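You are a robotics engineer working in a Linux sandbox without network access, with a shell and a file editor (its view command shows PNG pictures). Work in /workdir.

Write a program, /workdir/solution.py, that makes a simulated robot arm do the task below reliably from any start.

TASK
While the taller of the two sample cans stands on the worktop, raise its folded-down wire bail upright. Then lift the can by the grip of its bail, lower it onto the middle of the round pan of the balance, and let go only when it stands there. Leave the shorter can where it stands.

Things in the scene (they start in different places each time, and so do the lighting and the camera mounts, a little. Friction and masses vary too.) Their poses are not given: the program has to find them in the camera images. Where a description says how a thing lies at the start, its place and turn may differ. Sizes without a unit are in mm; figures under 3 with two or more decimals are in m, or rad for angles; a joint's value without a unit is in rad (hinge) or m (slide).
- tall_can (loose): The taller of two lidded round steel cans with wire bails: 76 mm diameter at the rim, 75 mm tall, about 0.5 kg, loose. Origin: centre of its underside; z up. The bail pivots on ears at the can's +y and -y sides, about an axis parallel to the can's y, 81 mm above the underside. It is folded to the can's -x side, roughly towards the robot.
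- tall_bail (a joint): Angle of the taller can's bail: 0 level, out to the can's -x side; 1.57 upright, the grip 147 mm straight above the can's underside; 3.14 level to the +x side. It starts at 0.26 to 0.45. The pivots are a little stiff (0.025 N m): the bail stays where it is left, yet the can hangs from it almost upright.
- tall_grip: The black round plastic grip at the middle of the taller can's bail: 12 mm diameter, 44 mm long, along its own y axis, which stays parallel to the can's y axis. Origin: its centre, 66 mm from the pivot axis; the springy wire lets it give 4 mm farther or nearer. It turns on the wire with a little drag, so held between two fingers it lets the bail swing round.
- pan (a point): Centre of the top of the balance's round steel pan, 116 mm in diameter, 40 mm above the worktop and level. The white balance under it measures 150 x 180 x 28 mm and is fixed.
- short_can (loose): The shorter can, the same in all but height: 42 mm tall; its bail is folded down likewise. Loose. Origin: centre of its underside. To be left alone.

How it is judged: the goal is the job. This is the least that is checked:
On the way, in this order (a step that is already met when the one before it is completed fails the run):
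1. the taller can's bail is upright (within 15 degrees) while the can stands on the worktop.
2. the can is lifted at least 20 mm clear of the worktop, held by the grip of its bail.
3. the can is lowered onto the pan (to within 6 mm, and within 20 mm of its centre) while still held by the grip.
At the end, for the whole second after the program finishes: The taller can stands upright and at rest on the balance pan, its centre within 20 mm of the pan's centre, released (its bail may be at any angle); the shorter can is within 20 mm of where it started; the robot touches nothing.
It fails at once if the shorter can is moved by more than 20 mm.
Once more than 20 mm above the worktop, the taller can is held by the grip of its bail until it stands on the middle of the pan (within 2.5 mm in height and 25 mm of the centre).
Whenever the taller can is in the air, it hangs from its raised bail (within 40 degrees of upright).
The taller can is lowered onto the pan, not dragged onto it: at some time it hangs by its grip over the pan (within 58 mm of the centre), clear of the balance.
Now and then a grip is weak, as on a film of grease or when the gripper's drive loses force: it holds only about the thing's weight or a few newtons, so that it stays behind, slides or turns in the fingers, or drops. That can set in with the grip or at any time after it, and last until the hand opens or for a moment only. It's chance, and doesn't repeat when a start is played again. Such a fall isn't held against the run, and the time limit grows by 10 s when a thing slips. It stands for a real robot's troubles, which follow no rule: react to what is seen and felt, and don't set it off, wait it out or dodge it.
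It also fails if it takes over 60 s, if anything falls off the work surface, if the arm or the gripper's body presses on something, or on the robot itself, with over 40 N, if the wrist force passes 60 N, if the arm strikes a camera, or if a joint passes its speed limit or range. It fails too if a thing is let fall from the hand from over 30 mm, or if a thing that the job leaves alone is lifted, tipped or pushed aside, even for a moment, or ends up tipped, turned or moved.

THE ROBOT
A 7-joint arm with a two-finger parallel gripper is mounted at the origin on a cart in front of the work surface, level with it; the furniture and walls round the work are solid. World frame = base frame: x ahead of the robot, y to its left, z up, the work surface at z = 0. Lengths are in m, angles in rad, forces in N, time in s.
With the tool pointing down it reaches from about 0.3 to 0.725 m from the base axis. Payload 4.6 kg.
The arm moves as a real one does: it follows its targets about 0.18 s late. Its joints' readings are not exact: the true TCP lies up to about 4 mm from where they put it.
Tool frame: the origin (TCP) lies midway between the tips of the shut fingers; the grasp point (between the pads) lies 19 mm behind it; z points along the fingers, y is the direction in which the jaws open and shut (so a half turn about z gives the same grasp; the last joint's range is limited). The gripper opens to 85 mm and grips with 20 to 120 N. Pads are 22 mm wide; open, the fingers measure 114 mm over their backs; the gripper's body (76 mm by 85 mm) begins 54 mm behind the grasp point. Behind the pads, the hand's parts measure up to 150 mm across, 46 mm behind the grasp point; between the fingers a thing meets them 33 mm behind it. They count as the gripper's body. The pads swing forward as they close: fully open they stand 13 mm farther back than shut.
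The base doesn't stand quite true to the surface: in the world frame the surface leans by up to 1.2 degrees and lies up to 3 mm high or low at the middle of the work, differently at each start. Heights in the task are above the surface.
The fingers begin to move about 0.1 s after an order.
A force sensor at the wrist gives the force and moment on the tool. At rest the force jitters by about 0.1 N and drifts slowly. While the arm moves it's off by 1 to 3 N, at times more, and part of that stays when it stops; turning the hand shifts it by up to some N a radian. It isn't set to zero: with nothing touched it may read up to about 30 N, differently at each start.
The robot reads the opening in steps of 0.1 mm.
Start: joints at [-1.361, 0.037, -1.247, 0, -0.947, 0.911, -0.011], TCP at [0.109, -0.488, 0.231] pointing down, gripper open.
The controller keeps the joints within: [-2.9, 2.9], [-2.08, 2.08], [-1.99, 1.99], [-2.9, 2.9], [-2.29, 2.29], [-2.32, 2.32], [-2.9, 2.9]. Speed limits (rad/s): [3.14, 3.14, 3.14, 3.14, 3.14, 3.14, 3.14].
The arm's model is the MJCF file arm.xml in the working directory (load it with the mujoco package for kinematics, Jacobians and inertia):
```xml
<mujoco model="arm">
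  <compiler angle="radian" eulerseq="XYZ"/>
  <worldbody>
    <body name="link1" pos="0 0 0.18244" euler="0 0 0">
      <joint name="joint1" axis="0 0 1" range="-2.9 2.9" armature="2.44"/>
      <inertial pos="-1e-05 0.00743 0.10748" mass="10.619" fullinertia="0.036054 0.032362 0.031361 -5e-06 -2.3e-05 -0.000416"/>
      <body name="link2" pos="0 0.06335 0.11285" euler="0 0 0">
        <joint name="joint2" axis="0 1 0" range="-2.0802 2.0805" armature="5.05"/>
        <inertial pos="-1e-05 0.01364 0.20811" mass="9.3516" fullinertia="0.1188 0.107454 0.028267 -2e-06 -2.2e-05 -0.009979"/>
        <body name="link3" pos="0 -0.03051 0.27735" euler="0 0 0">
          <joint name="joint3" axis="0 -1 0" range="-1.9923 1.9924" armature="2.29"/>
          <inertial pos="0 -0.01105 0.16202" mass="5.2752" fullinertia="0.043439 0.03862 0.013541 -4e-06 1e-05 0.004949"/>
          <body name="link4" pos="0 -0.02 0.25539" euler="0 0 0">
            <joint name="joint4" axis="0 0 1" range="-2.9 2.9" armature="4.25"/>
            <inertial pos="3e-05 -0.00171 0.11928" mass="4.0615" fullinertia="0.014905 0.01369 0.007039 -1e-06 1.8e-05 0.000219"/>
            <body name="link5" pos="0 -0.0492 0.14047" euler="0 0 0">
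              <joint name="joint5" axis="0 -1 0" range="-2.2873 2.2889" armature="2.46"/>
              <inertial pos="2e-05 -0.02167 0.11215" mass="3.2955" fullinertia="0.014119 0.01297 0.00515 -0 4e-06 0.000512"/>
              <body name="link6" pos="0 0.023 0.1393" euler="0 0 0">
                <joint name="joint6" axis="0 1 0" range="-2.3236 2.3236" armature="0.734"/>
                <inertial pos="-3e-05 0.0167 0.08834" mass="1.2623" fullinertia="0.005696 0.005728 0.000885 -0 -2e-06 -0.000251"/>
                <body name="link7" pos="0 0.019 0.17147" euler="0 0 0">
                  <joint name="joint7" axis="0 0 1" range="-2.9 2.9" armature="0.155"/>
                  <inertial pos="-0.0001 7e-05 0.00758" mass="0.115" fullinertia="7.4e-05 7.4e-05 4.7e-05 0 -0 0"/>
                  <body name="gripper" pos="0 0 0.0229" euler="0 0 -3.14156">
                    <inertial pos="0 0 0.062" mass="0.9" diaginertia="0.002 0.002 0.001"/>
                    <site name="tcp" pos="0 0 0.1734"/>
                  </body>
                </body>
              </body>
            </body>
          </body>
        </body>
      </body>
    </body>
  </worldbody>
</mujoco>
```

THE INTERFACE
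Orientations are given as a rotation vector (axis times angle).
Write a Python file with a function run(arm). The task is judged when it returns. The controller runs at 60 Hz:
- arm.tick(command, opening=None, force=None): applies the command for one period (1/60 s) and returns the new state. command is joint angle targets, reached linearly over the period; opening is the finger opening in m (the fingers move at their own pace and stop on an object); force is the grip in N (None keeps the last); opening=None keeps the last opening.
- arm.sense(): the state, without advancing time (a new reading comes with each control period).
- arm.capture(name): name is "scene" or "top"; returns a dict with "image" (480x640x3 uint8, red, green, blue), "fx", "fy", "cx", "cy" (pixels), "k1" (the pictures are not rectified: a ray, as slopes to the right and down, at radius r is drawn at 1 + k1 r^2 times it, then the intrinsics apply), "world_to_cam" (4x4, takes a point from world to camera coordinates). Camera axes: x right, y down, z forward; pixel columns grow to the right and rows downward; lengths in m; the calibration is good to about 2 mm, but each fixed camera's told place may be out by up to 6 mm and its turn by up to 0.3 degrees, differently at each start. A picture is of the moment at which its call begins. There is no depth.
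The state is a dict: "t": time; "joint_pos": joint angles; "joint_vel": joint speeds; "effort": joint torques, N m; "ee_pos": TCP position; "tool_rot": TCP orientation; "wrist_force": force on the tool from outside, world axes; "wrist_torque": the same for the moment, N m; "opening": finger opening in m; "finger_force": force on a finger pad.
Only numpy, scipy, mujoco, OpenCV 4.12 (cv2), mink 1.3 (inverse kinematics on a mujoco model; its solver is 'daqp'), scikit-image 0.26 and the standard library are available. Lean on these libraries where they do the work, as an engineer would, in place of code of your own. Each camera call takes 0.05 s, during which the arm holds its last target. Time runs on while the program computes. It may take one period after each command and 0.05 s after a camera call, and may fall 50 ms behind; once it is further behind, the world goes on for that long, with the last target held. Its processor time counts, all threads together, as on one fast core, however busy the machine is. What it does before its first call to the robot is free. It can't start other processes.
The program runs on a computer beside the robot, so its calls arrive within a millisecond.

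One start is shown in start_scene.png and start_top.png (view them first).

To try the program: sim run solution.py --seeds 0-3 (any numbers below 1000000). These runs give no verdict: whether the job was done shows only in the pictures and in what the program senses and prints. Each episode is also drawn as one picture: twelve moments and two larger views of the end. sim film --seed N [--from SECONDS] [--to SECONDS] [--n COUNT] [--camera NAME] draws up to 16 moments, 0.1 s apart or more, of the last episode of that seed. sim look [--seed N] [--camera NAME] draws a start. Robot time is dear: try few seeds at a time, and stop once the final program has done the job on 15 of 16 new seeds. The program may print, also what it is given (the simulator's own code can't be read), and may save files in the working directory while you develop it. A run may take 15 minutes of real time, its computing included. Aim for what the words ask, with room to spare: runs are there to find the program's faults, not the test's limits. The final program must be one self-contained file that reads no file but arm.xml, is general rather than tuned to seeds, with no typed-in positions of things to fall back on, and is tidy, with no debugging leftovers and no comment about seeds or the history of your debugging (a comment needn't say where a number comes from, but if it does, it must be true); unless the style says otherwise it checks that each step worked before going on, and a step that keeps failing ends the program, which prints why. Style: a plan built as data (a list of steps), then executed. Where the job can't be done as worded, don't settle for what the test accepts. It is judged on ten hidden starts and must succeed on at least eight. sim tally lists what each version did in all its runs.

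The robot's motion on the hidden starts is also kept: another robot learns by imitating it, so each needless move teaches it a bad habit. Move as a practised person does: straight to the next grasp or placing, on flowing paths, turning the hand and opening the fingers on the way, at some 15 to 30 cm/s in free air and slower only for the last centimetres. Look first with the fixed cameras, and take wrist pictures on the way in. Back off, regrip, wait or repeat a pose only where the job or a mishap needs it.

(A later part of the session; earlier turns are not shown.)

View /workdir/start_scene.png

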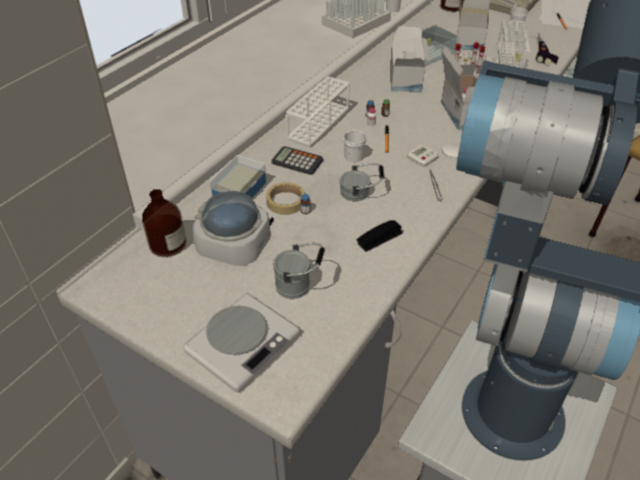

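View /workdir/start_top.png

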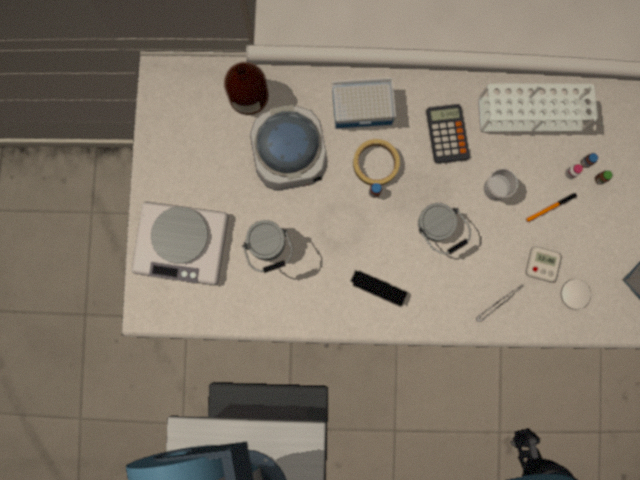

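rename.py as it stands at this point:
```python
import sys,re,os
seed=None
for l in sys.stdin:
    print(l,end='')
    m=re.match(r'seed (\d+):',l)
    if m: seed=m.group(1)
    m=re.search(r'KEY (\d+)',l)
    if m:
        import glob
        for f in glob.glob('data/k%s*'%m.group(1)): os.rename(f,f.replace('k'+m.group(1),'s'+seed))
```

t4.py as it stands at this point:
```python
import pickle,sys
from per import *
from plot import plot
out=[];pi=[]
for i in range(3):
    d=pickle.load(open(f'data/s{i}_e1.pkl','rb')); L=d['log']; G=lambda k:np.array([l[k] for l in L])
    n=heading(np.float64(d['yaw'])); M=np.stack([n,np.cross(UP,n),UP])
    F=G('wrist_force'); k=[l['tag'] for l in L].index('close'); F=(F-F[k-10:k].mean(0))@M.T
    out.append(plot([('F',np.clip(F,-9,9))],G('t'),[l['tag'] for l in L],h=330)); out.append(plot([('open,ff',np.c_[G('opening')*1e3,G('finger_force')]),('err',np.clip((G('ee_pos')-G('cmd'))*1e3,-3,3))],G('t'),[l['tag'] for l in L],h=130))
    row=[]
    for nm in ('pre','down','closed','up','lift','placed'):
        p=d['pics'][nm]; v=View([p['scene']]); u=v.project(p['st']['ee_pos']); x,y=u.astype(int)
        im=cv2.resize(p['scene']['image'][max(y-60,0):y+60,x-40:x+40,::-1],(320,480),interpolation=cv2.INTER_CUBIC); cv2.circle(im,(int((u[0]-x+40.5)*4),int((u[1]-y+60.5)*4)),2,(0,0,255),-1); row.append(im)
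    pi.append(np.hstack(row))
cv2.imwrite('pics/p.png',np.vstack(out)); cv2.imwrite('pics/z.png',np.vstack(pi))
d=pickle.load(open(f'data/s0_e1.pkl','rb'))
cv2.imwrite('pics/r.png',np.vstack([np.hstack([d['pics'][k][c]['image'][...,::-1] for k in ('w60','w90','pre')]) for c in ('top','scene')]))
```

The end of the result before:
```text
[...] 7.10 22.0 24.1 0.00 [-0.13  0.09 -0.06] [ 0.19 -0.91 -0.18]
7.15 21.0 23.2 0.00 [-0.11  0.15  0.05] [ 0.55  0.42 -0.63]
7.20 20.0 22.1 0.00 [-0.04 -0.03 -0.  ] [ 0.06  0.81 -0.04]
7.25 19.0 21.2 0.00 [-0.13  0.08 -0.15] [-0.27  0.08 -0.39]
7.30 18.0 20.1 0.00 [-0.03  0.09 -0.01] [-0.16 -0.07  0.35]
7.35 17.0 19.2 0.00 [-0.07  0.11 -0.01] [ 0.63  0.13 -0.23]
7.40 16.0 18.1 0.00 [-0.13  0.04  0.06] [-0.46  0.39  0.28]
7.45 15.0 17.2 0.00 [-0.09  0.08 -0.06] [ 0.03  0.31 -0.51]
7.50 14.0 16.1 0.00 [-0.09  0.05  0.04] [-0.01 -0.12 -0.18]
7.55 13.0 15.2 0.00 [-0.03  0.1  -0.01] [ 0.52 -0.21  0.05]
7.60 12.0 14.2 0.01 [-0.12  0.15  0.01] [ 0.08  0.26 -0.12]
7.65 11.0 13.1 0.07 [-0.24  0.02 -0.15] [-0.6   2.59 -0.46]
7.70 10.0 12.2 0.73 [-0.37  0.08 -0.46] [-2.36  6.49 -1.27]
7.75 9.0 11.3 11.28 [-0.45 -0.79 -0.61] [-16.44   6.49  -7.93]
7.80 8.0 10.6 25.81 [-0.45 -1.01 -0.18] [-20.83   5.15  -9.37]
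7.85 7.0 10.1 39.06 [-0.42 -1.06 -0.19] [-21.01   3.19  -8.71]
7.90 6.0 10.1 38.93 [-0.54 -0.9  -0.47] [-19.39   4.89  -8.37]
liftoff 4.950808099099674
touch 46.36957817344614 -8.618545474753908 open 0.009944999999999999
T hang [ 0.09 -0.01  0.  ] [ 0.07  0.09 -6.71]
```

```bash
cd /workdir; cat > t6.py <<'E'
import pickle,sys
exec(open('exp1.py').read())
from scipy.signal import lfilter
np.set_printoptions(precision=2,suppress=True,linewidth=200)
d=pickle.load(open(f'data/s0_e1.pkl','rb')); L=d['log']; G=lambda k:np.array([l[k] for l in L])
tags=[l['tag'] for l in L]; a=tags.index('lower'); c=G('cmd')[a:a+90,2]; e=G('ee_pos')[a:a+90,2]; e=e-e[0]; c=c-c[0]
res=[]
for D in range(12):
  for tau in np.arange(0.001,.2,.01):
    al=DT/(tau+DT); y=lfilter([al],[1,al-1],np.r_[np.zeros(D),c][:len(c)]); res.append((np.std(y-e)*1e3,D,tau))
print(sorted(res)[:5])
class Fake:
    def sense(s): return dict(joint_pos=np.array([-1.361, 0.037, -1.247, 0, -0.947, 0.911, -0.011]))
    def tick(s,q,*a): return dict(joint_pos=q)
R=Robot(Fake())
import time
for p in ([.3,-.3,.1],[.3,0,.085],[.3,0,.26],[.45,0,.09],[.6,.15,.26],[.62,.2,.16],[.55,-.45,.26]):
    t=time.process_time();R.line(np.array(p),1.); print(p,R.cfg.q,(R.cfg.get_transform_frame_to_world('tcp','site').translation()-p)*1e3,(time.process_time()-t)/60)
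E
python t6.py
```

```text
[(np.float64(0.16195384359193887), 5, np.float64(0.09099999999999998)), (np.float64(0.17603929730489476), 4, np.float64(0.11099999999999999)), (np.float64(0.24192773511905571), 4, np.float64(0.10099999999999998)), (np.float64(0.33908447107272194), 5, np.float64(0.10099999999999998)), (np.float64(0.3585132829792432), 5, np.float64(0.08099999999999999))]
[0.3, -0.3, 0.1] [-0.8  -0.13 -1.65 -0.   -1.14  0.48  0.55] [ 0.04 -0.04  0.03] 0.0004716398500000052
[0.3, 0, 0.085] [-0.02 -0.45 -1.91 -0.   -1.49  0.2   1.33] [ 0.08 -0.    0.05] 0.0006072717333333329
[0.3, 0, 0.26] [-0.02 -0.43 -1.47 -0.   -1.54  0.55  1.33] [0.04 0.   0.03] 0.0004280091500000009
[0.45, 0, 0.09] [-0.01 -0.01 -1.55 -0.   -1.19  0.42  1.34] [ 0.04 -0.    0.02] 0.00038772706666666913
[0.6, 0.15, 0.26] [ 0.24  0.42 -0.82  0.   -0.68  1.22  1.59] [-0.08 -0.02 -0.05] 0.00037434671666666623
[0.62, 0.2, 0.16] [ 0.3   0.49 -0.98  0.   -0.51  1.17  1.65] [-0.06 -0.02 -0.02] 0.0004011271333333344
[0.55, -0.45, 0.26] [-0.69  0.78 -0.47  0.   -0.24  1.65  0.66] [-0.25  0.2  -0.15] 0.00039034341666666826
```

```bash
cd /workdir; cat > solution.py <<'E'
"""Raise the bail of the taller can, carry the can by its grip and stand it on the balance.

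The fixed cameras locate the cans and the pan, `build_plan` turns that into a list of steps,
and `run` executes the list. The cameras are only good to about a centimetre, so the hand
centres itself on the grip by touch and finds the top of the pan by the loss of weight.
"""
from collections import deque
from dataclasses import dataclass, field
from typing import Callable

import cv2
import mink
import mujoco
import numpy as np
from skimage.feature import peak_local_max

cv2.setNumThreads(1)

# The things (m).
TALL_HEIGHT, SHORT_HEIGHT = 0.075, 0.042
CAN_RADIUS = 0.038
GROOVE_RADIUS = 0.0307      # dark ring on a lid, measured in the top camera's pictures
PIVOT_RISE = 0.006          # pivot axis above the lid
BAIL_RADIUS = 0.066
BAIL_GIVE = 0.004
GRIP_RADIUS, GRIP_LENGTH = 0.006, 0.044
PAN_RADIUS, PAN_HEIGHT = 0.058, 0.040

# The robot.
DT = 1 / 60
ARM_LAG = 0.18
PAD_DEPTH = 0.019           # grasp point behind the TCP
WRIST_RANGE = 2.75          # the part of the last joint's range that plans may use
GRIP_FORCE = 30.0
APPROACH_OPENING = 0.044
FEEL_SPEED = 0.035          # rate at which the opening shrinks until a pad touches
TOUCH_SPEED = 0.028         # the arm stops from this speed within the give of the wire
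FORCE_LIMIT = 20.0
LEAST_WEIGHT = 2.0          # any less on the wrist and the can is not hanging from it
MAX_ATTEMPTS = 4

UP = np.array([0.0, 0.0, 1.0])


class Failure(Exception):
    """The job cannot go on."""


class Mishap(Exception):
    """A step failed with nothing hanging from the hand, so the job can be taken up again."""


def unit(v):
    return v / np.linalg.norm(v, axis=-1, keepdims=True)


def heading(yaw):
    return np.stack([np.cos(yaw), np.sin(yaw), np.zeros_like(yaw)], axis=-1)


def azimuth(p):
    return np.arctan2(p[1], p[0])


def grip_centre(lid, yaw, bail):
    """Where the grip is, for a lid centre and (arrays of) can headings and bail angles."""
    spoke = np.sin(bail)[..., None] * UP - np.cos(bail)[..., None] * heading(yaw)
    return lid + PIVOT_RISE * UP + BAIL_RADIUS * spoke


@dataclass
class Can:
    lid: np.ndarray
    yaw: float
    bail: float
    score: float = 0.0

    def grip(self, bail=None):
        return grip_centre(self.lid, self.yaw, self.bail if bail is None else bail)


# ---------------------------------------------------------------------------- seeing

class View:
    """One camera's picture as log brightness, sampled at world points."""

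    def __init__(self, shot):
        self.focal = np.float32([shot["fx"], shot["fy"]])
        self.centre = np.float32([shot["cx"], shot["cy"]])
        self.k1 = np.float32(shot["k1"])
        pose = np.float32(shot["world_to_cam"])
        self.rotation, self.shift = pose[:3, :3], pose[:3, 3]
        self.position = -self.rotation.T @ self.shift
        self.image = np.log(np.float32(shot["image"]) @ np.float32([1 / 3] * 3) + 20)

    def sample(self, points):
        cam = np.float32(points).reshape(-1, 3) @ self.rotation.T + self.shift
        slope = cam[:, :2] / cam[:, 2:]
        stretch = 1 + self.k1 * (slope[:, :1] ** 2 + slope[:, 1:] ** 2)
        pixels = (slope * stretch * self.focal + self.centre).reshape(len(points), -1, 2)
        return cv2.remap(self.image, pixels, None, cv2.INTER_CUBIC,
                         borderMode=cv2.BORDER_REPLICATE).reshape(points.shape[:-1])

    def at_height(self, point, z):
        """The point at height z that this camera sees in line with `point`."""
        ray = point - self.position
        return self.position + ray * (z - self.position[2]) / ray[2]


@dataclass(frozen=True)
class Disc:
    """A level, plain disc, perhaps with a dark groove inside its edge."""
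    radius: float
    edge_slope: float       # change of log brightness per mm that counts as an edge
    groove: float = 0.0

    def scores(self, view, xs, ys, z):
        """How well the disc fits (up to 1) with its centre at each node of a level grid."""
        step = xs[1] - xs[0]
        mm = 0.001 / step
        nodes = np.stack(np.broadcast_arrays(xs[:, None], ys[None, :], z), axis=-1)
        image = cv2.GaussianBlur(view.sample(nodes), (0, 0), 1.2 * mm)
        n = int((self.radius + 0.004) / step)
        row, col = np.mgrid[-n:n + 1, -n:n + 1] * step
        r, twice = np.hypot(row, col), 2 * np.arctan2(row, col)

        def radial(cos2, sin2, radius):
            """Agreement, round a circle, of a doubled-angle direction field with the radii."""
            ring = np.exp(-0.5 * ((r - radius) / 0.001) ** 2)
            ring /= ring.sum()
            return (cv2.filter2D(cos2, -1, ring * np.cos(twice))
                    + cv2.filter2D(sin2, -1, ring * np.sin(twice)))

        dx, dy = (cv2.Sobel(image, -1, *order) * (mm / 8) for order in ((1, 0), (0, 1)))
        energy = dx * dx + dy * dy
        norm = energy + self.edge_slope ** 2
        score = radial((dx * dx - dy * dy) / norm, 2 * dx * dy / norm, self.radius)
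        if self.groove:
            dxx, dyy, dxy = (cv2.Sobel(image, -1, *order) * (mm * mm / 4)
                             for order in ((2, 0), (0, 2), (1, 1)))
            valley = (dxx + dyy > 0) / (np.hypot(dxx - dyy, 2 * dxy) + 0.004)
            score = (score + 2 * radial((dxx - dyy) * valley, 2 * dxy * valley, self.groove)) / 3
        inside = r < (self.groove or self.radius) - 0.007
        texture = cv2.filter2D(energy / (energy + 0.015 ** 2), -1, inside / inside.sum())
        return score * (1 - texture)

    def search(self, view, z, count):
        """The likeliest centres at height z in front of the robot and within its reach."""
        xs, ys = np.arange(0.26, 0.74, 0.002), np.arange(-0.62, 0.62, 0.002)
        peaks = peak_local_max(self.scores(view, xs, ys, z), min_distance=15,
                               num_peaks=count, threshold_abs=0.1)
        return [np.array([xs[i], ys[j], z]) for i, j in peaks]

    def fit(self, view, guess, reach):
        """The best centre within `reach` of a guess, and its score."""
        step = 0.001
        margin = int(self.radius / step) + 6
        offsets = step * np.arange(-margin - int(reach / step), margin + int(reach / step) + 1)
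        xs, ys = guess[0] + offsets, guess[1] + offsets
        score = self.scores(view, xs, ys, guess[2])
        window = score[margin:-margin, margin:-margin]
        i, j = np.add(np.unravel_index(window.argmax(), window.shape), margin)
        di, dj = (np.clip(0.5 * (a - c) / min(a - 2 * b + c, -1e-6), -1, 1)
                  for a, b, c in (score[i - 1:i + 2, j], score[i, j - 1:j + 2]))
        return np.array([xs[i] + di * step, ys[j] + dj * step, guess[2]]), float(score[i, j])


PAN = Disc(PAN_RADIUS, 0.004)
LID = Disc(CAN_RADIUS, 0.01, GROOVE_RADIUS)


def grip_scores(view, centre, yaw):
    """How well (up to 1) an evenly dark bar shows at each of an array of grip poses."""
    axis = heading(yaw + np.pi / 2)
    ray = unit(centre - view.position)
    across = np.cross(axis, ray)
    sine = np.linalg.norm(across, axis=-1, keepdims=True)
    cap = GRIP_RADIUS * np.abs(np.sum(axis * ray, axis=-1, keepdims=True)) / sine

    def at(along, aside):
        along, aside = np.broadcast_arrays(along, aside)
        return view.sample(centre[..., None, :] + along[..., None] * axis[..., None, :]
                           + aside[..., None] * (across / sine)[..., None, :])

    length, width, gap = np.linspace(-0.018, 0.018, 7), np.linspace(-0.003, 0.003, 3), 0.0022
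    end = GRIP_LENGTH / 2 + cap
    steps = []
    for side in (-1, 1):
        steps.append(at(length, side * (GRIP_RADIUS + gap)) - at(length, side * (GRIP_RADIUS - gap)))
        steps.append(at(side * (end + gap), width) - at(side * (end - gap), width))
    outline = np.tanh(np.concatenate(steps, axis=-1) / 0.6).mean(axis=-1)
    return outline - 0.5 * np.ptp(at(length, 0.0), axis=-1)


def fit_bail(views, lids, yaws, bails):
    """The can whose grip fits both pictures. Each camera works from the lid as it sees it
    itself, which cancels the error in its calibration."""
    for _ in range(2):
        yaw, bail = np.meshgrid(yaws, bails, indexing="ij")
        score = sum(grip_scores(view, grip_centre(lid, yaw, bail), yaw)
                    for view, lid in zip(views, lids)) / 2
        best = np.unravel_index(score.argmax(), score.shape)
        yaws, bails = (angle[best] + np.linspace(-0.04, 0.04, 17) for angle in (yaw, bail))
    return Can(np.mean(lids, axis=0), yaw[best], bail[best], score[best])


@dataclass
class Layout:
    tall: Can
    short: Can | None
    pan: np.ndarray
    parallax: np.ndarray    # scene camera's idea of a place less the top camera's


def find_pan(top, scene):
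    """The centre of the pan and the cameras' disagreement about it."""
    fits = []
    for guess in PAN.search(scene, PAN_HEIGHT, 2):
        in_scene, scene_score = PAN.fit(scene, guess, 0.003)
        in_top, top_score = PAN.fit(top, in_scene, 0.026)
        fits.append((scene_score + top_score, (in_scene + in_top) / 2, in_scene - in_top))
    if not fits or max(fit[0] for fit in fits) < 0.9:
        raise Mishap("the pan of the balance was not found in the pictures")
    return max(fits, key=lambda fit: fit[0])[1:]


def find_layout(top, scene):
    """Find the pan and the cans. A lid lines up in both pictures only at its true height."""
    pan, parallax = find_pan(top, scene)
    found = {TALL_HEIGHT: [], SHORT_HEIGHT: []}
    for guess in LID.search(top, (TALL_HEIGHT + SHORT_HEIGHT) / 2, 4):
        for height, cans in found.items():
            in_top, top_score = LID.fit(top, top.at_height(guess, height), 0.003)
            in_scene, scene_score = LID.fit(scene, in_top + parallax, 0.018)
            if min(top_score, scene_score) > 0.15:
                can = fit_bail((top, scene), (in_top, in_scene),
                               np.arange(-1.4, 1.4, 0.04), np.arange(0.2, 0.54, 0.03))
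                can.score = (top_score + scene_score + 2 * can.score) / 4
                cans.append(can)
    tall, short = (max((can for can in cans if can.score > 0.4), key=lambda can: can.score,
                       default=None) for cans in found.values())
    if tall is None:
        raise Mishap("the taller can was not found in the pictures")
    return Layout(tall, short, pan, parallax)


# ---------------------------------------------------------------------------- moving

@dataclass
class Motion:
    """A change of the hand's pose (x, y, z, heading of the jaws) along a curve. It speeds up
    and slows down smoothly, so motions that overlap in time add up to one flowing path."""
    curve: Callable         # share of the way, 0 to 1 -> change of pose so far
    speed: float
    ramp: float             # time taken to reach that speed

    def __post_init__(self):
        points = np.array([self.curve(u)[:3] for u in np.linspace(0, 1, 20)])
        cruise = max(np.linalg.norm(np.diff(points, axis=0), axis=1).sum() / self.speed, DT)
        self.ramp = min(self.ramp, np.sqrt(cruise * self.ramp))
        self.duration = max(cruise, self.ramp) + self.ramp

    def at(self, t):
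        def covered(t):
            t, ramping = max(t, 0.0), np.clip(t, 0, self.ramp)
            return t - (ramping + self.ramp / np.pi * np.sin(np.pi * ramping / self.ramp)) / 2

        span = self.duration - self.ramp
        return self.curve((covered(t) - covered(t - span)) / span)


def straight(shift, speed, ramp):
    return Motion(lambda u: u * np.append(shift, 0.0), speed, ramp)


def swing(start, end, speed, ramp):
    """From pose to pose round the robot's base."""
    first, last = (np.array([np.hypot(*p[:2]), azimuth(p), *p[2:]]) for p in (start, end))

    def curve(u):
        radius, angle, z, yaw = first + u * (last - first)
        return np.array([radius * np.cos(angle), radius * np.sin(angle), z, yaw]) - start
    return Motion(curve, speed, ramp)


def bail_arc(can, speed, ramp):
    """The grip's way round the pivots until the bail is upright."""
    return Motion(lambda u: np.append(can.grip(can.bail + u * (np.pi / 2 - can.bail))
                                      - can.grip(), 0.0), speed, ramp)


class Robot:
    """Plays motions with the tool pointing down and keeps the recent readings."""

    def __init__(self, arm):
        model = mujoco.MjModel.from_xml_path("arm.xml")
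        model.jnt_range[:] *= 0.97
        self.joints = mink.Configuration(model)
        self.hand_task = mink.FrameTask("tcp", "site", position_cost=1.0, orientation_cost=0.5)
        self.posture_task = mink.PostureTask(model, [0, 0.003, 0.008, 0.05, 0.003, 0.003, 0])
        self.limits = [mink.ConfigurationLimit(model)]
        self.arm = arm
        self.state = arm.sense()
        self.history = deque([self.state], maxlen=60)
        self.joints.update(self.state["joint_pos"])
        self.posture_task.set_target_from_configuration(self.joints)
        hand = self.joints.get_transform_frame_to_world("tcp", "site")
        self.pose = np.append(hand.translation(), azimuth(hand.rotation().as_matrix()[:, 1]))
        self.home = self.pose.copy()
        self.wrist_zero = self.state["joint_pos"][6] + self.pose[3] - azimuth(self.pose)
        self.origin = self.pose.copy()      # the pose to which the running motions add
        self.motions = []                   # (motion, clock at its start)
        self.clock = 0.0
        self.opening = None
        self.no_load = self.state["wrist_force"]
        self.weight = 0.0

    def look(self):
        shots = [self.arm.capture(name) for name in ("top", "scene")]
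        return [View(shot) for shot in shots]

    def wrist_angle(self, position, yaw):
        return self.wrist_zero + azimuth(position) - yaw

    def begin(self, motion):
        self.motions.append((motion, self.clock))

    def time_left(self):
        return max((start + m.duration - self.clock for m, start in self.motions), default=0.0)

    def hold(self, pose):
        self.origin, self.motions = pose.copy(), []

    def tick(self):
        self.clock += DT
        self.pose = self.origin + sum(m.at(self.clock - start) for m, start in self.motions)
        if self.time_left() <= 0:
            self.hold(self.pose)
        jaws = heading(self.pose[3])
        turn = mink.SO3.from_matrix(np.column_stack([np.cross(UP, jaws), jaws, -UP]))
        self.hand_task.set_target(mink.SE3.from_rotation_and_translation(turn, self.pose[:3]))
        for _ in range(2):
            change = mink.solve_ik(self.joints, [self.hand_task, self.posture_task], 1.0, "daqp",
                                   damping=1e-3, limits=self.limits)
            self.joints.integrate_inplace(change, 1.0)
        self.state = self.arm.tick(self.joints.q, self.opening, GRIP_FORCE)
        self.history.append(self.state)

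    def wait(self, seconds, until=lambda: False):
        """Let time run; True if the condition ended the wait."""
        for _ in range(round(seconds / DT)):
            self.tick()
            if until():
                return True
        return False

    def brake(self, seconds=0.25):
        """Give up the running motions and slow to a stop."""
        before = self.pose.copy()
        self.tick()
        stride = self.pose - before
        for share in np.linspace(1, 0, round(seconds / DT)):
            self.hold(self.pose + share * stride)
            self.tick()

    def mean(self, key, ticks):
        return np.mean([state[key] for state in list(self.history)[-ticks:]], axis=0)

    def tare(self):
        self.no_load = self.mean("wrist_force", 8)

    def force(self, ticks=3):
        return self.mean("wrist_force", ticks) - self.no_load

    def load(self, ticks):
        return -self.force(ticks)[2]

    def holds_grip(self):
        return GRIP_RADIUS < self.state["opening"] < 2 * GRIP_RADIUS + 0.003


# ---------------------------------------------------------------------------- steps

def expect_free(robot):
    if np.linalg.norm(robot.force()) > FORCE_LIMIT:
        raise Mishap("the hand ran into something")


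def expect_grip(robot):
    if not robot.holds_grip():
        raise Mishap("the grip slipped out of the fingers")
    if np.linalg.norm(robot.force()) > FORCE_LIMIT + robot.weight:
        raise Failure("the can is caught on something")


def expect_weight(robot):
    expect_grip(robot)
    robot.weight += 0.05 * (robot.load(1) - robot.weight)


def move(robot, motion, expect, overlap=0.0, opening=None):
    """Play a motion, checking all the way, and hand over `overlap` seconds before it ends."""
    if opening is not None:
        robot.opening = opening
    robot.begin(motion)
    while robot.time_left() > overlap:
        robot.tick()
        expect(robot)


def grasp(robot):
    """Close gently until a pad touches, move the hand over so the grip lies midway, squeeze."""
    jaws = heading(robot.pose[3])
    quiet, touch_opening = robot.mean("wrist_torque", 6), None
    while robot.state["finger_force"] < 0.12:
        if robot.state["opening"] < GRIP_RADIUS or robot.opening < -0.01:
            raise Mishap("the fingers closed on nothing")
        if robot.state["finger_force"] < 0.01:
            quiet, touch_opening = robot.mean("wrist_torque", 6), robot.state["opening"]
            robot.tare()
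        robot.opening = max(robot.opening - FEEL_SPEED * DT, 0.0)
        robot.tick()
    if touch_opening is None:
        raise Mishap("a finger came down on something")
    off_centre = touch_opening / 2 - GRIP_RADIUS
    if off_centre > 0.0015:
        push = np.cross(UP, robot.state["wrist_torque"] - quiet) @ jaws
        shift = np.sign(push) * off_centre * jaws
        goal = robot.pose[:3] + shift
        robot.begin(straight(shift, 0.05, 0.15))
        while robot.time_left() > 0:
            robot.tick()
            to_go = abs((goal - robot.state["ee_pos"]) @ jaws)
            robot.opening = min(robot.opening, 2 * (GRIP_RADIUS + to_go))
        robot.wait(ARM_LAG / 2)
    robot.opening = 0.0
    if not robot.wait(0.7, until=lambda: robot.state["finger_force"] > 0.7 * GRIP_FORCE):
        raise Mishap("the fingers do not grip firmly")
    if not robot.holds_grip():
        raise Mishap("what the fingers closed on is not the grip")


def lift(robot, motion, overlap):
    """Rise until the can must be well off its support, and weigh it."""
    clear = robot.pose[2] + 0.030
    move(robot, motion, expect_grip, overlap)
    for _ in range(round(1 / DT)):
        if robot.state["ee_pos"][2] > clear:
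            break
        robot.tick()
        expect_grip(robot)
    robot.weight = robot.load(6)
    if robot.weight < LEAST_WEIGHT:
        raise Mishap("the can stayed behind")


def set_down(robot, descent, slack):
    """Come down briskly, then slowly through the last `slack` until the pan takes the weight."""
    def borne(ticks):
        return robot.load(ticks) < 0.4 * robot.weight

    def landed():
        expect_grip(robot)
        return borne(3)

    floor = robot.pose[2] + descent.curve(1.0)[2] - 2 * slack
    robot.begin(descent)
    touched = robot.wait(descent.duration - 0.3, until=landed)
    for _ in range(MAX_ATTEMPTS):
        if not touched:
            robot.begin(straight(-2 * slack * UP, TOUCH_SPEED, 0.3))
            if not robot.wait(robot.time_left(), until=lambda: landed() or robot.pose[2] < floor):
                break
        rest = robot.origin + sum(m.curve(1.0) for m, _ in robot.motions)
        rest[2] = robot.state["ee_pos"][2] - BAIL_GIVE / 2
        robot.hold(rest)
        robot.wait(ARM_LAG + 0.1)
        expect_grip(robot)
        if borne(6):
            return
        touched = False
    raise Failure("the can did not come to rest on the pan")


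def release(robot):
    robot.weight, robot.opening = 0.0, APPROACH_OPENING
    if not robot.wait(1.0, until=lambda: robot.state["opening"] > 0.025):
        raise Failure("the fingers do not open")


def confirm_clear(robot):
    robot.wait(ARM_LAG + 0.1)
    if robot.state["finger_force"] > 0.1 or robot.load(6) > LEAST_WEIGHT:
        raise Failure("the hand is still touching the can")


@dataclass
class Step:
    name: str
    action: Callable
    args: dict = field(default_factory=dict)


# ---------------------------------------------------------------------------- planning

def jaw_heading(robot, can, pan):
    """The grasp across the grip that needs least turning and suits the wrist all the way."""
    nearest = can.yaw + np.pi * np.round((robot.pose[3] - can.yaw) / np.pi)

    def cost(yaw):
        wrist = max(abs(robot.wrist_angle(p, yaw)) for p in (can.grip(), can.lid, pan))
        return wrist > WRIST_RANGE, abs(yaw - robot.pose[3])
    return min(nearest + np.pi * np.array([-1, 0, 1]), key=cost)


def carry_height(can, short, pan):
    """Height for the can's underside that clears the pan, and the other can if it is near."""
    if short is not None:
        way = (pan - can.lid)[:2]
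        aside = (short.lid - can.lid)[:2]
        nearest = np.clip(aside @ way / (way @ way), 0, 1) * way
        if np.linalg.norm(aside - nearest) > CAN_RADIUS + BAIL_RADIUS + 0.025:
            return PAN_HEIGHT + 0.035
    return SHORT_HEIGHT + PIVOT_RISE + BAIL_RADIUS * np.sin(0.45) + GRIP_RADIUS + 0.025


def build_plan(robot, layout):
    """The steps from the hand's present pose to the can standing on the pan. Motions after the
    grasp are relative, so what the fingers learn by touch corrects them all."""
    can, pan = layout.tall, layout.pan
    hover, slack = 0.075, 0.020
    tcp = can.grip() - PAD_DEPTH * UP
    tcp[2] = max(tcp[2], can.lid[2] + 0.009)
    above = np.append(tcp + hover * UP, jaw_heading(robot, can, pan))
    support = can.lid[2] - TALL_HEIGHT
    height = carry_height(can, layout.short, pan)
    return [
        Step("swing over the grip", move, dict(
            motion=swing(robot.pose.copy(), above, 0.29, 0.6), expect=expect_free,
            overlap=0.6, opening=APPROACH_OPENING)),
        Step("lower the fingers round the grip", move, dict(
            motion=straight(-hover * UP, 0.14, 0.55), expect=expect_free)),
        Step("grasp the grip", grasp),
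        Step("raise the bail", move, dict(
            motion=bail_arc(can, 0.12, 0.4), expect=expect_grip, overlap=0.15)),
        Step("lift the can", lift, dict(
            motion=straight((height - support + BAIL_GIVE) * UP, 0.17, 0.5), overlap=0.4)),
        Step("carry the can over the pan", move, dict(
            motion=straight((pan - can.lid) * [1, 1, 0], 0.27, 0.9), expect=expect_weight,
            overlap=0.45)),
        Step("stand the can on the pan", set_down, dict(
            descent=straight((PAN_HEIGHT + slack - height) * UP, 0.11, 0.45), slack=slack)),
        Step("let go", release),
        Step("draw the hand away", move, dict(
            motion=straight(0.06 * UP, 0.17, 0.35), expect=expect_free)),
        Step("check that the hand is clear", confirm_clear),
    ]


def execute(robot, plan):
    for step in plan:
        try:
            step.action(robot, **step.args)
        except (Mishap, Failure) as trouble:
            raise type(trouble)(f"{step.name}: {trouble}") from None


def run(arm):
    robot = Robot(arm)
    try:
        layout = find_layout(*robot.look())
        execute(robot, build_plan(robot, layout))
        print("The taller can stands on the pan.")
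    except (Mishap, Failure) as trouble:
        robot.brake()
        robot.wait(2)
        print(f"Stopped: {trouble}")
E
cat > harness.py <<'E'

# ---- development harness
import pickle as _pk
_run=run; _execute=execute; _TAG=['']; _INFO=[]
def execute(robot,plan):
    for st in plan:
        _TAG[0]=st.name; _execute(robot,[st])
_bp=build_plan
def build_plan(robot,layout,*a,**k):
    print('plan t=%.1f'%robot.state['t'],np.round(layout.tall.lid,3),'yaw %.2f bail %.2f score %.2f'%(layout.tall.yaw,layout.tall.bail,layout.tall.score)); _INFO.append(dict(lid=layout.tall.lid,yaw=layout.tall.yaw,bail=layout.tall.bail,pan=layout.pan))
    return _bp(robot,layout,*a,**k)
class _Arm:
    def __init__(s,a): s.a=a; s.log=[]; s.pics=[]; s.n={}; s.drop=0; s.dropped=False
    def sense(s): return s.a.sense()
    def capture(s,n):
        c=s.a.capture(n); s.pics.append((n,len(s.log),c)); return c
    def tick(s,q,o=None,f=None):
        s.n[_TAG[0]]=s.n.get(_TAG[0],0)+1
        if DROP and not s.dropped and _TAG[0].startswith(DROP[0]) and s.n[_TAG[0]]>=DROP[1]*60: s.drop=16; s.dropped=True
        if s.drop: s.drop-=1; o=0.016
        st=s.a.tick(q,o,f); s.log.append(dict(st,tag=_TAG[0],oc=o)); return st
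def run(arm):
    A=_Arm(arm)
    try: _run(A)
    finally:
        print('t=%.1f'%arm.sense()['t'])
        for n in ('top','scene'): A.capture(n)
        key='%d'%(abs(A.pics[0][2]['world_to_cam'][0,3])*1e7); print('KEY',key)
        _pk.dump(dict(log=A.log,pics=A.pics,info=_INFO),open('/workdir/data/k%s_%s.pkl'%(key,NAME),'wb'))
E
cat > dev.sh <<'E'
#!/bin/bash
# dev.sh seeds name drop
(cat solution.py; echo "NAME='${2:-d}'; DROP=${3:-None}"; cat harness.py) > dev.py
sim run dev.py --seeds $1 | python rename.py | grep -v -e KEY -e printed:
E
chmod +x dev.sh
cat > t7.py <<'E'
import pickle,time
from solution import *
np.set_printoptions(precision=3,suppress=True)
for i in range(16):
    d=pickle.load(open(f'data/s{i}.pkl','rb')); t=time.process_time()
    L=find_layout(View(d['top']),View(d['scene']))
    f=lambda c:None if c is None else '%s %.2f %.2f s=%.2f'%(c.lid,c.yaw,c.bail,c.score)
    print(i,f(L.tall),f(L.short),L.pan,'%.2f'%(time.process_time()-t),carry_height(L.tall,L.short,L.pan))
E
python t7.py
```

```text
0 [ 0.524 -0.043  0.075] 0.09 0.35 s=0.59 [ 0.555 -0.339  0.042] 0.14 0.48 s=0.55 [0.508 0.145 0.04 ] 1.91 0.07500000000000001
1 [ 0.408 -0.321  0.075] 0.55 0.49 s=0.61 [ 0.481 -0.054  0.042] 0.18 0.43 s=0.64 [0.49 0.12 0.04] 1.78 0.1077077252513412
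2 [ 0.474 -0.412  0.075] 0.08 0.43 s=0.51 [ 0.447 -0.143  0.042] 0.01 0.36 s=0.52 [0.426 0.023 0.04 ] 1.74 0.1077077252513412
3 [ 0.38  -0.317  0.075] 0.36 0.41 s=0.61 [ 0.506 -0.177  0.042] -0.45 0.35 s=0.62 [0.42  0.135 0.04 ] 1.77 0.1077077252513412
4 [ 0.481 -0.301  0.075] 0.14 0.41 s=0.61 [ 0.498 -0.145  0.042] -0.04 0.46 s=0.62 [0.461 0.011 0.04 ] 1.78 0.1077077252513412
5 [ 0.406 -0.401  0.075] -0.05 0.46 s=0.58 [ 0.543 -0.128  0.042] -0.73 0.33 s=0.68 [0.502 0.034 0.04 ] 1.82 0.1077077252513412
6 [ 0.504 -0.042  0.075] 0.04 0.39 s=0.62 [ 0.565 -0.347  0.042] -0.32 0.31 s=0.60 [0.586 0.12  0.04 ] 1.71 0.07500000000000001
7 [ 0.466 -0.446  0.075] 0.19 0.39 s=0.49 [ 0.514 -0.095  0.042] -0.02 0.30 s=0.64 [0.499 0.104 0.04 ] 1.76 0.1077077252513412
8 [ 0.47  -0.101  0.075] 0.40 0.34 s=0.64 [ 0.545 -0.372  0.042] -0.26 0.35 s=0.58 [0.485 0.098 0.04 ] 1.88 0.07500000000000001
9 [ 0.478 -0.242  0.075] 0.30 0.46 s=0.59 [ 0.564 -0.356  0.042] 0.16 0.40 s=0.54 [0.457 0.025 0.04 ] 1.83 0.07500000000000001
10 [ 0.476 -0.285  0.075] 0.09 0.43 s=0.61 [ 0.514 -0.137  0.042] -0.58 0.45 s=0.56 [0.512 0.037 0.04 ] 1.80 0.1077077252513412
11 [ 0.421 -0.223  0.075] -0.32 0.39 s=0.54 [ 0.369 -0.32   0.042] -0.23 0.32 s=0.54 [0.496 0.024 0.04 ] 1.71 0.1077077252513412
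12 [ 0.509 -0.432  0.075] 0.60 0.36 s=0.60 [ 0.553 -0.105  0.042] -0.21 0.40 s=0.62 [0.544 0.131 0.04 ] 1.76 0.1077077252513412
13 [ 0.533 -0.309  0.075] -0.07 0.48 s=0.60 [ 0.531 -0.096  0.042] -0.34 0.29 s=0.63 [0.453 0.125 0.04 ] 1.89 0.1077077252513412
14 [ 0.497 -0.286  0.075] 0.12 0.27 s=0.59 [ 0.557 -0.144  0.042] 0.25 0.32 s=0.59 [0.441 0.052 0.04 ] 1.69 0.1077077252513412
15 [ 0.464 -0.136  0.075] -0.76 0.46 s=0.61 [ 0.476 -0.15   0.042] -0.74 0.43 s=0.59 [0.481 0.057 0.04 ] 1.53 0.1077077252513412
```

```bash
cd /workdir; python - <<'E'
s=open('solution.py').read()
a=s.index('def find_layout'); b=s.index('# ---------------------------------------------------------------------------- moving')
s=s[:a]+'''def find_lids(top, scene, parallax, z, reach):
    """Lids at about height z, best first, each as the pair of points where the cameras see it."""
    lids = []
    for guess in LID.search(top, z, 4):
        in_top, top_score = LID.fit(top, guess, 0.003)
        in_scene, scene_score = LID.fit(scene, in_top + parallax, reach)
        if min(top_score, scene_score) > 0.12:
            lids.append((top_score + scene_score, in_top, in_scene))
    return [lid[1:] for lid in sorted(lids, key=lambda lid: -lid[0])]


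def lid_height(views, lid, parallax):
    """The height at which the two lines of sight to a lid meet."""
    def miss(z):
        in_top, in_scene = (view.at_height(p, z) for view, p in zip(views, lid))
        return in_scene - in_top - parallax

    per_metre = miss(1.0) - miss(0.0)
    return -miss(0.0) @ per_metre / (per_metre @ per_metre)


def fit_can(views, lid, z, yaws, bails):
    """The can with its lid at height z whose grip best fits both pictures. Each camera works
    from the lid as it sees it itself, which cancels the error in its calibration."""
    lid = [LID.fit(view, view.at_height(p, z), 0.002)[0] for view, p in zip(views, lid)]
    for _ in range(2):
        yaw, bail = np.meshgrid(yaws, bails, indexing="ij")
        score = sum(grip_scores(view, grip_centre(p, yaw, bail), yaw)
                    for view, p in zip(views, lid)) / 2
        best = np.unravel_index(score.argmax(), score.shape)
        yaws, bails = (angle[best] + np.linspace(-0.04, 0.04, 13) for angle in (yaw, bail))
    return Can(np.mean(lid, axis=0), yaw[best], bail[best], score[best])


def find_layout(views):
    """Find the pan and the two cans with their bails folded. The higher lid is the taller's."""
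    pan, parallax = find_pan(*views)
    between = (TALL_HEIGHT + SHORT_HEIGHT) / 2
    cans = []
    for lid in find_lids(*views, parallax, between, 0.036):
        z = lid_height(views, lid, parallax)
        can = fit_can(views, lid, TALL_HEIGHT if z > between else SHORT_HEIGHT, *FOLDED)
        if can.score > 0.3:
            cans.append((z, lid, can))
        if len(cans) == 2:
            break
    if not cans or len(cans) == 1 and cans[0][0] < between:
        raise Mishap("the taller can was not found in the pictures")
    cans.sort(key=lambda found: -found[0])
    _, lid, tall = cans[0]
    if tall.lid[2] < between:
        tall = fit_can(views, lid, TALL_HEIGHT, *FOLDED)
    print([round(c[0],3) for c in cans])
    return Layout(tall, cans[1][2] if len(cans) == 2 else None, pan, parallax)


'''+s[b:]
a=s.index('def fit_bail'); b=s.index('@dataclass\nclass Layout')
s=s[:a]+s[b:]
s=s.replace("LID = Disc(CAN_RADIUS, 0.01, GROOVE_RADIUS)\n","LID = Disc(CAN_RADIUS, 0.01, GROOVE_RADIUS)\nFOLDED = np.arange(-1.4, 1.4, 0.05), np.arange(0.22, 0.5, 0.04)     # headings, bail angles\n")
s=s.replace("step = xs[1] - xs[0]","step = float(xs[1] - xs[0])").replace("find_layout(*robot.look())","find_layout(robot.look())")
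open('solution.py','w').write(s)
E
sed -i "s/find_layout(View(d\['top'\]),View(d\['scene'\]))/find_layout([View(d['top']),View(d['scene'])])/" t7.py; python -m cProfile -s tottime t7.py | head -52
```

```text
[np.float64(0.07), np.float64(0.031)]
0 [ 0.523 -0.043  0.075] 0.09 0.35 s=0.65 [ 0.555 -0.339  0.042] 0.14 0.48 s=0.62 [0.508 0.145 0.04 ] 1.57 0.07500000000000001
[np.float64(0.078), np.float64(0.045)]
1 [ 0.408 -0.321  0.075] 0.54 0.49 s=0.72 [ 0.482 -0.054  0.042] 0.18 0.43 s=0.70 [0.49 0.12 0.04] 1.52 0.1077077252513412
[np.float64(0.067), np.float64(0.04)]
2 [ 0.474 -0.412  0.075] 0.08 0.43 s=0.57 [ 0.447 -0.143  0.042] 0.00 0.35 s=0.59 [0.426 0.023 0.04 ] 1.59 0.1077077252513412
[np.float64(0.073), np.float64(0.041)]
3 [ 0.38  -0.317  0.075] 0.36 0.41 s=0.67 [ 0.506 -0.177  0.042] -0.45 0.35 s=0.72 [0.42  0.135 0.04 ] 1.57 0.1077077252513412
[np.float64(0.079), np.float64(0.042)]
4 [ 0.481 -0.301  0.075] 0.13 0.42 s=0.68 [ 0.498 -0.145  0.042] -0.04 0.45 s=0.68 [0.461 0.011 0.04 ] 1.41 0.1077077252513412
[np.float64(0.068), np.float64(0.035)]
5 [ 0.406 -0.401  0.075] -0.06 0.46 s=0.66 [ 0.543 -0.128  0.042] -0.74 0.34 s=0.78 [0.502 0.034 0.04 ] 1.52 0.1077077252513412
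[np.float64(0.078), np.float64(0.042)]
6 [ 0.505 -0.042  0.075] 0.04 0.39 s=0.68 [ 0.565 -0.347  0.042] -0.33 0.31 s=0.66 [0.586 0.12  0.04 ] 1.56 0.07500000000000001
[np.float64(0.062), np.float64(0.037)]
7 [ 0.466 -0.446  0.075] 0.19 0.39 s=0.48 [ 0.514 -0.095  0.042] -0.02 0.30 s=0.68 [0.499 0.104 0.04 ] 1.63 0.1077077252513412
[np.float64(0.072), np.float64(0.04)]
8 [ 0.47  -0.101  0.075] 0.40 0.33 s=0.71 [ 0.545 -0.372  0.042] -0.26 0.36 s=0.67 [0.485 0.098 0.04 ] 1.60 0.07500000000000001
[np.float64(0.074), np.float64(0.039)]
9 [ 0.478 -0.242  0.075] 0.29 0.45 s=0.62 [ 0.564 -0.356  0.042] 0.16 0.41 s=0.56 [0.457 0.025 0.04 ] 1.55 0.07500000000000001
[np.float64(0.072), np.float64(0.038)]
10 [ 0.476 -0.285  0.075] 0.08 0.44 s=0.70 [ 0.514 -0.137  0.042] -0.58 0.45 s=0.66 [0.512 0.037 0.04 ] 1.52 0.1077077252513412
[np.float64(0.077), np.float64(0.045)]
11 [ 0.421 -0.223  0.075] -0.33 0.39 s=0.67 [ 0.369 -0.32   0.042] -0.23 0.32 s=0.70 [0.496 0.024 0.04 ] 1.63 0.1077077252513412
[np.float64(0.08), np.float64(0.041)]
12 [ 0.509 -0.432  0.075] 0.60 0.37 s=0.64 [ 0.553 -0.105  0.042] -0.21 0.39 s=0.65 [0.544 0.131 0.04 ] 1.50 0.1077077252513412
[np.float64(0.073), np.float64(0.038)]
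13 [ 0.533 -0.309  0.075] -0.08 0.48 s=0.65 [ 0.531 -0.096  0.042] -0.34 0.30 s=0.72 [0.453 0.125 0.04 ] 1.58 0.1077077252513412
[np.float64(0.076), np.float64(0.043)]
14 [ 0.497 -0.286  0.075] 0.11 0.27 s=0.68 [ 0.557 -0.144  0.042] 0.25 0.31 s=0.68 [0.441 0.052 0.04 ] 1.52 0.1077077252513412
[np.float64(0.065), np.float64(0.024)]
15 [ 0.464 -0.136  0.075] -0.76 0.45 s=0.73 [ 0.551 -0.402  0.042] -0.05 0.36 s=0.65 [0.481 0.057 0.04 ] 1.55 0.07500000000000001
         685024 function calls (667910 primitive calls) in 13.927 seconds

   Ordered by: internal time

   ncalls  tottime  percall  cumtime  percall filename:lineno(function)
     1280   10.545    0.008   10.545    0.008 {filter2D}
     1440    0.703    0.000    0.903    0.001 solution.py:96(sample)
      288    0.254    0.001   12.018    0.042 solution.py:117(scores)
     1440    0.192    0.000    0.192    0.000 {remap}
    84/81    0.185    0.002    0.190    0.002 {built-in method _imp.create_dynamic}
      496    0.172    0.000    8.321    0.017 solution.py:127(radial)
       64    0.104    0.002    0.104    0.002 {built-in method scipy.ndimage._nd_image.min_or_max_filter1d}
      906    0.102    0.000    0.102    0.000 {method 'read' of '_io.BufferedReader' objects}
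     1152    0.075    0.000    0.246    0.000 solution.py:181(at)
      498    0.074    0.000    0.074    0.000 {built-in method marshal.loads}
      544    0.069    0.000    0.070    0.000 shape_base.py:380(stack)
       32    0.064    0.002    0.064    0.002 solution.py:87(__init__)
    84/67    0.061    0.001    0.201    0.003 {built-in method _imp.exec_dynamic}
       16    0.058    0.004    0.058    0.004 {built-in method _pickle.load}
     1200    0.054    0.000    0.054    0.000 {Sobel}
```

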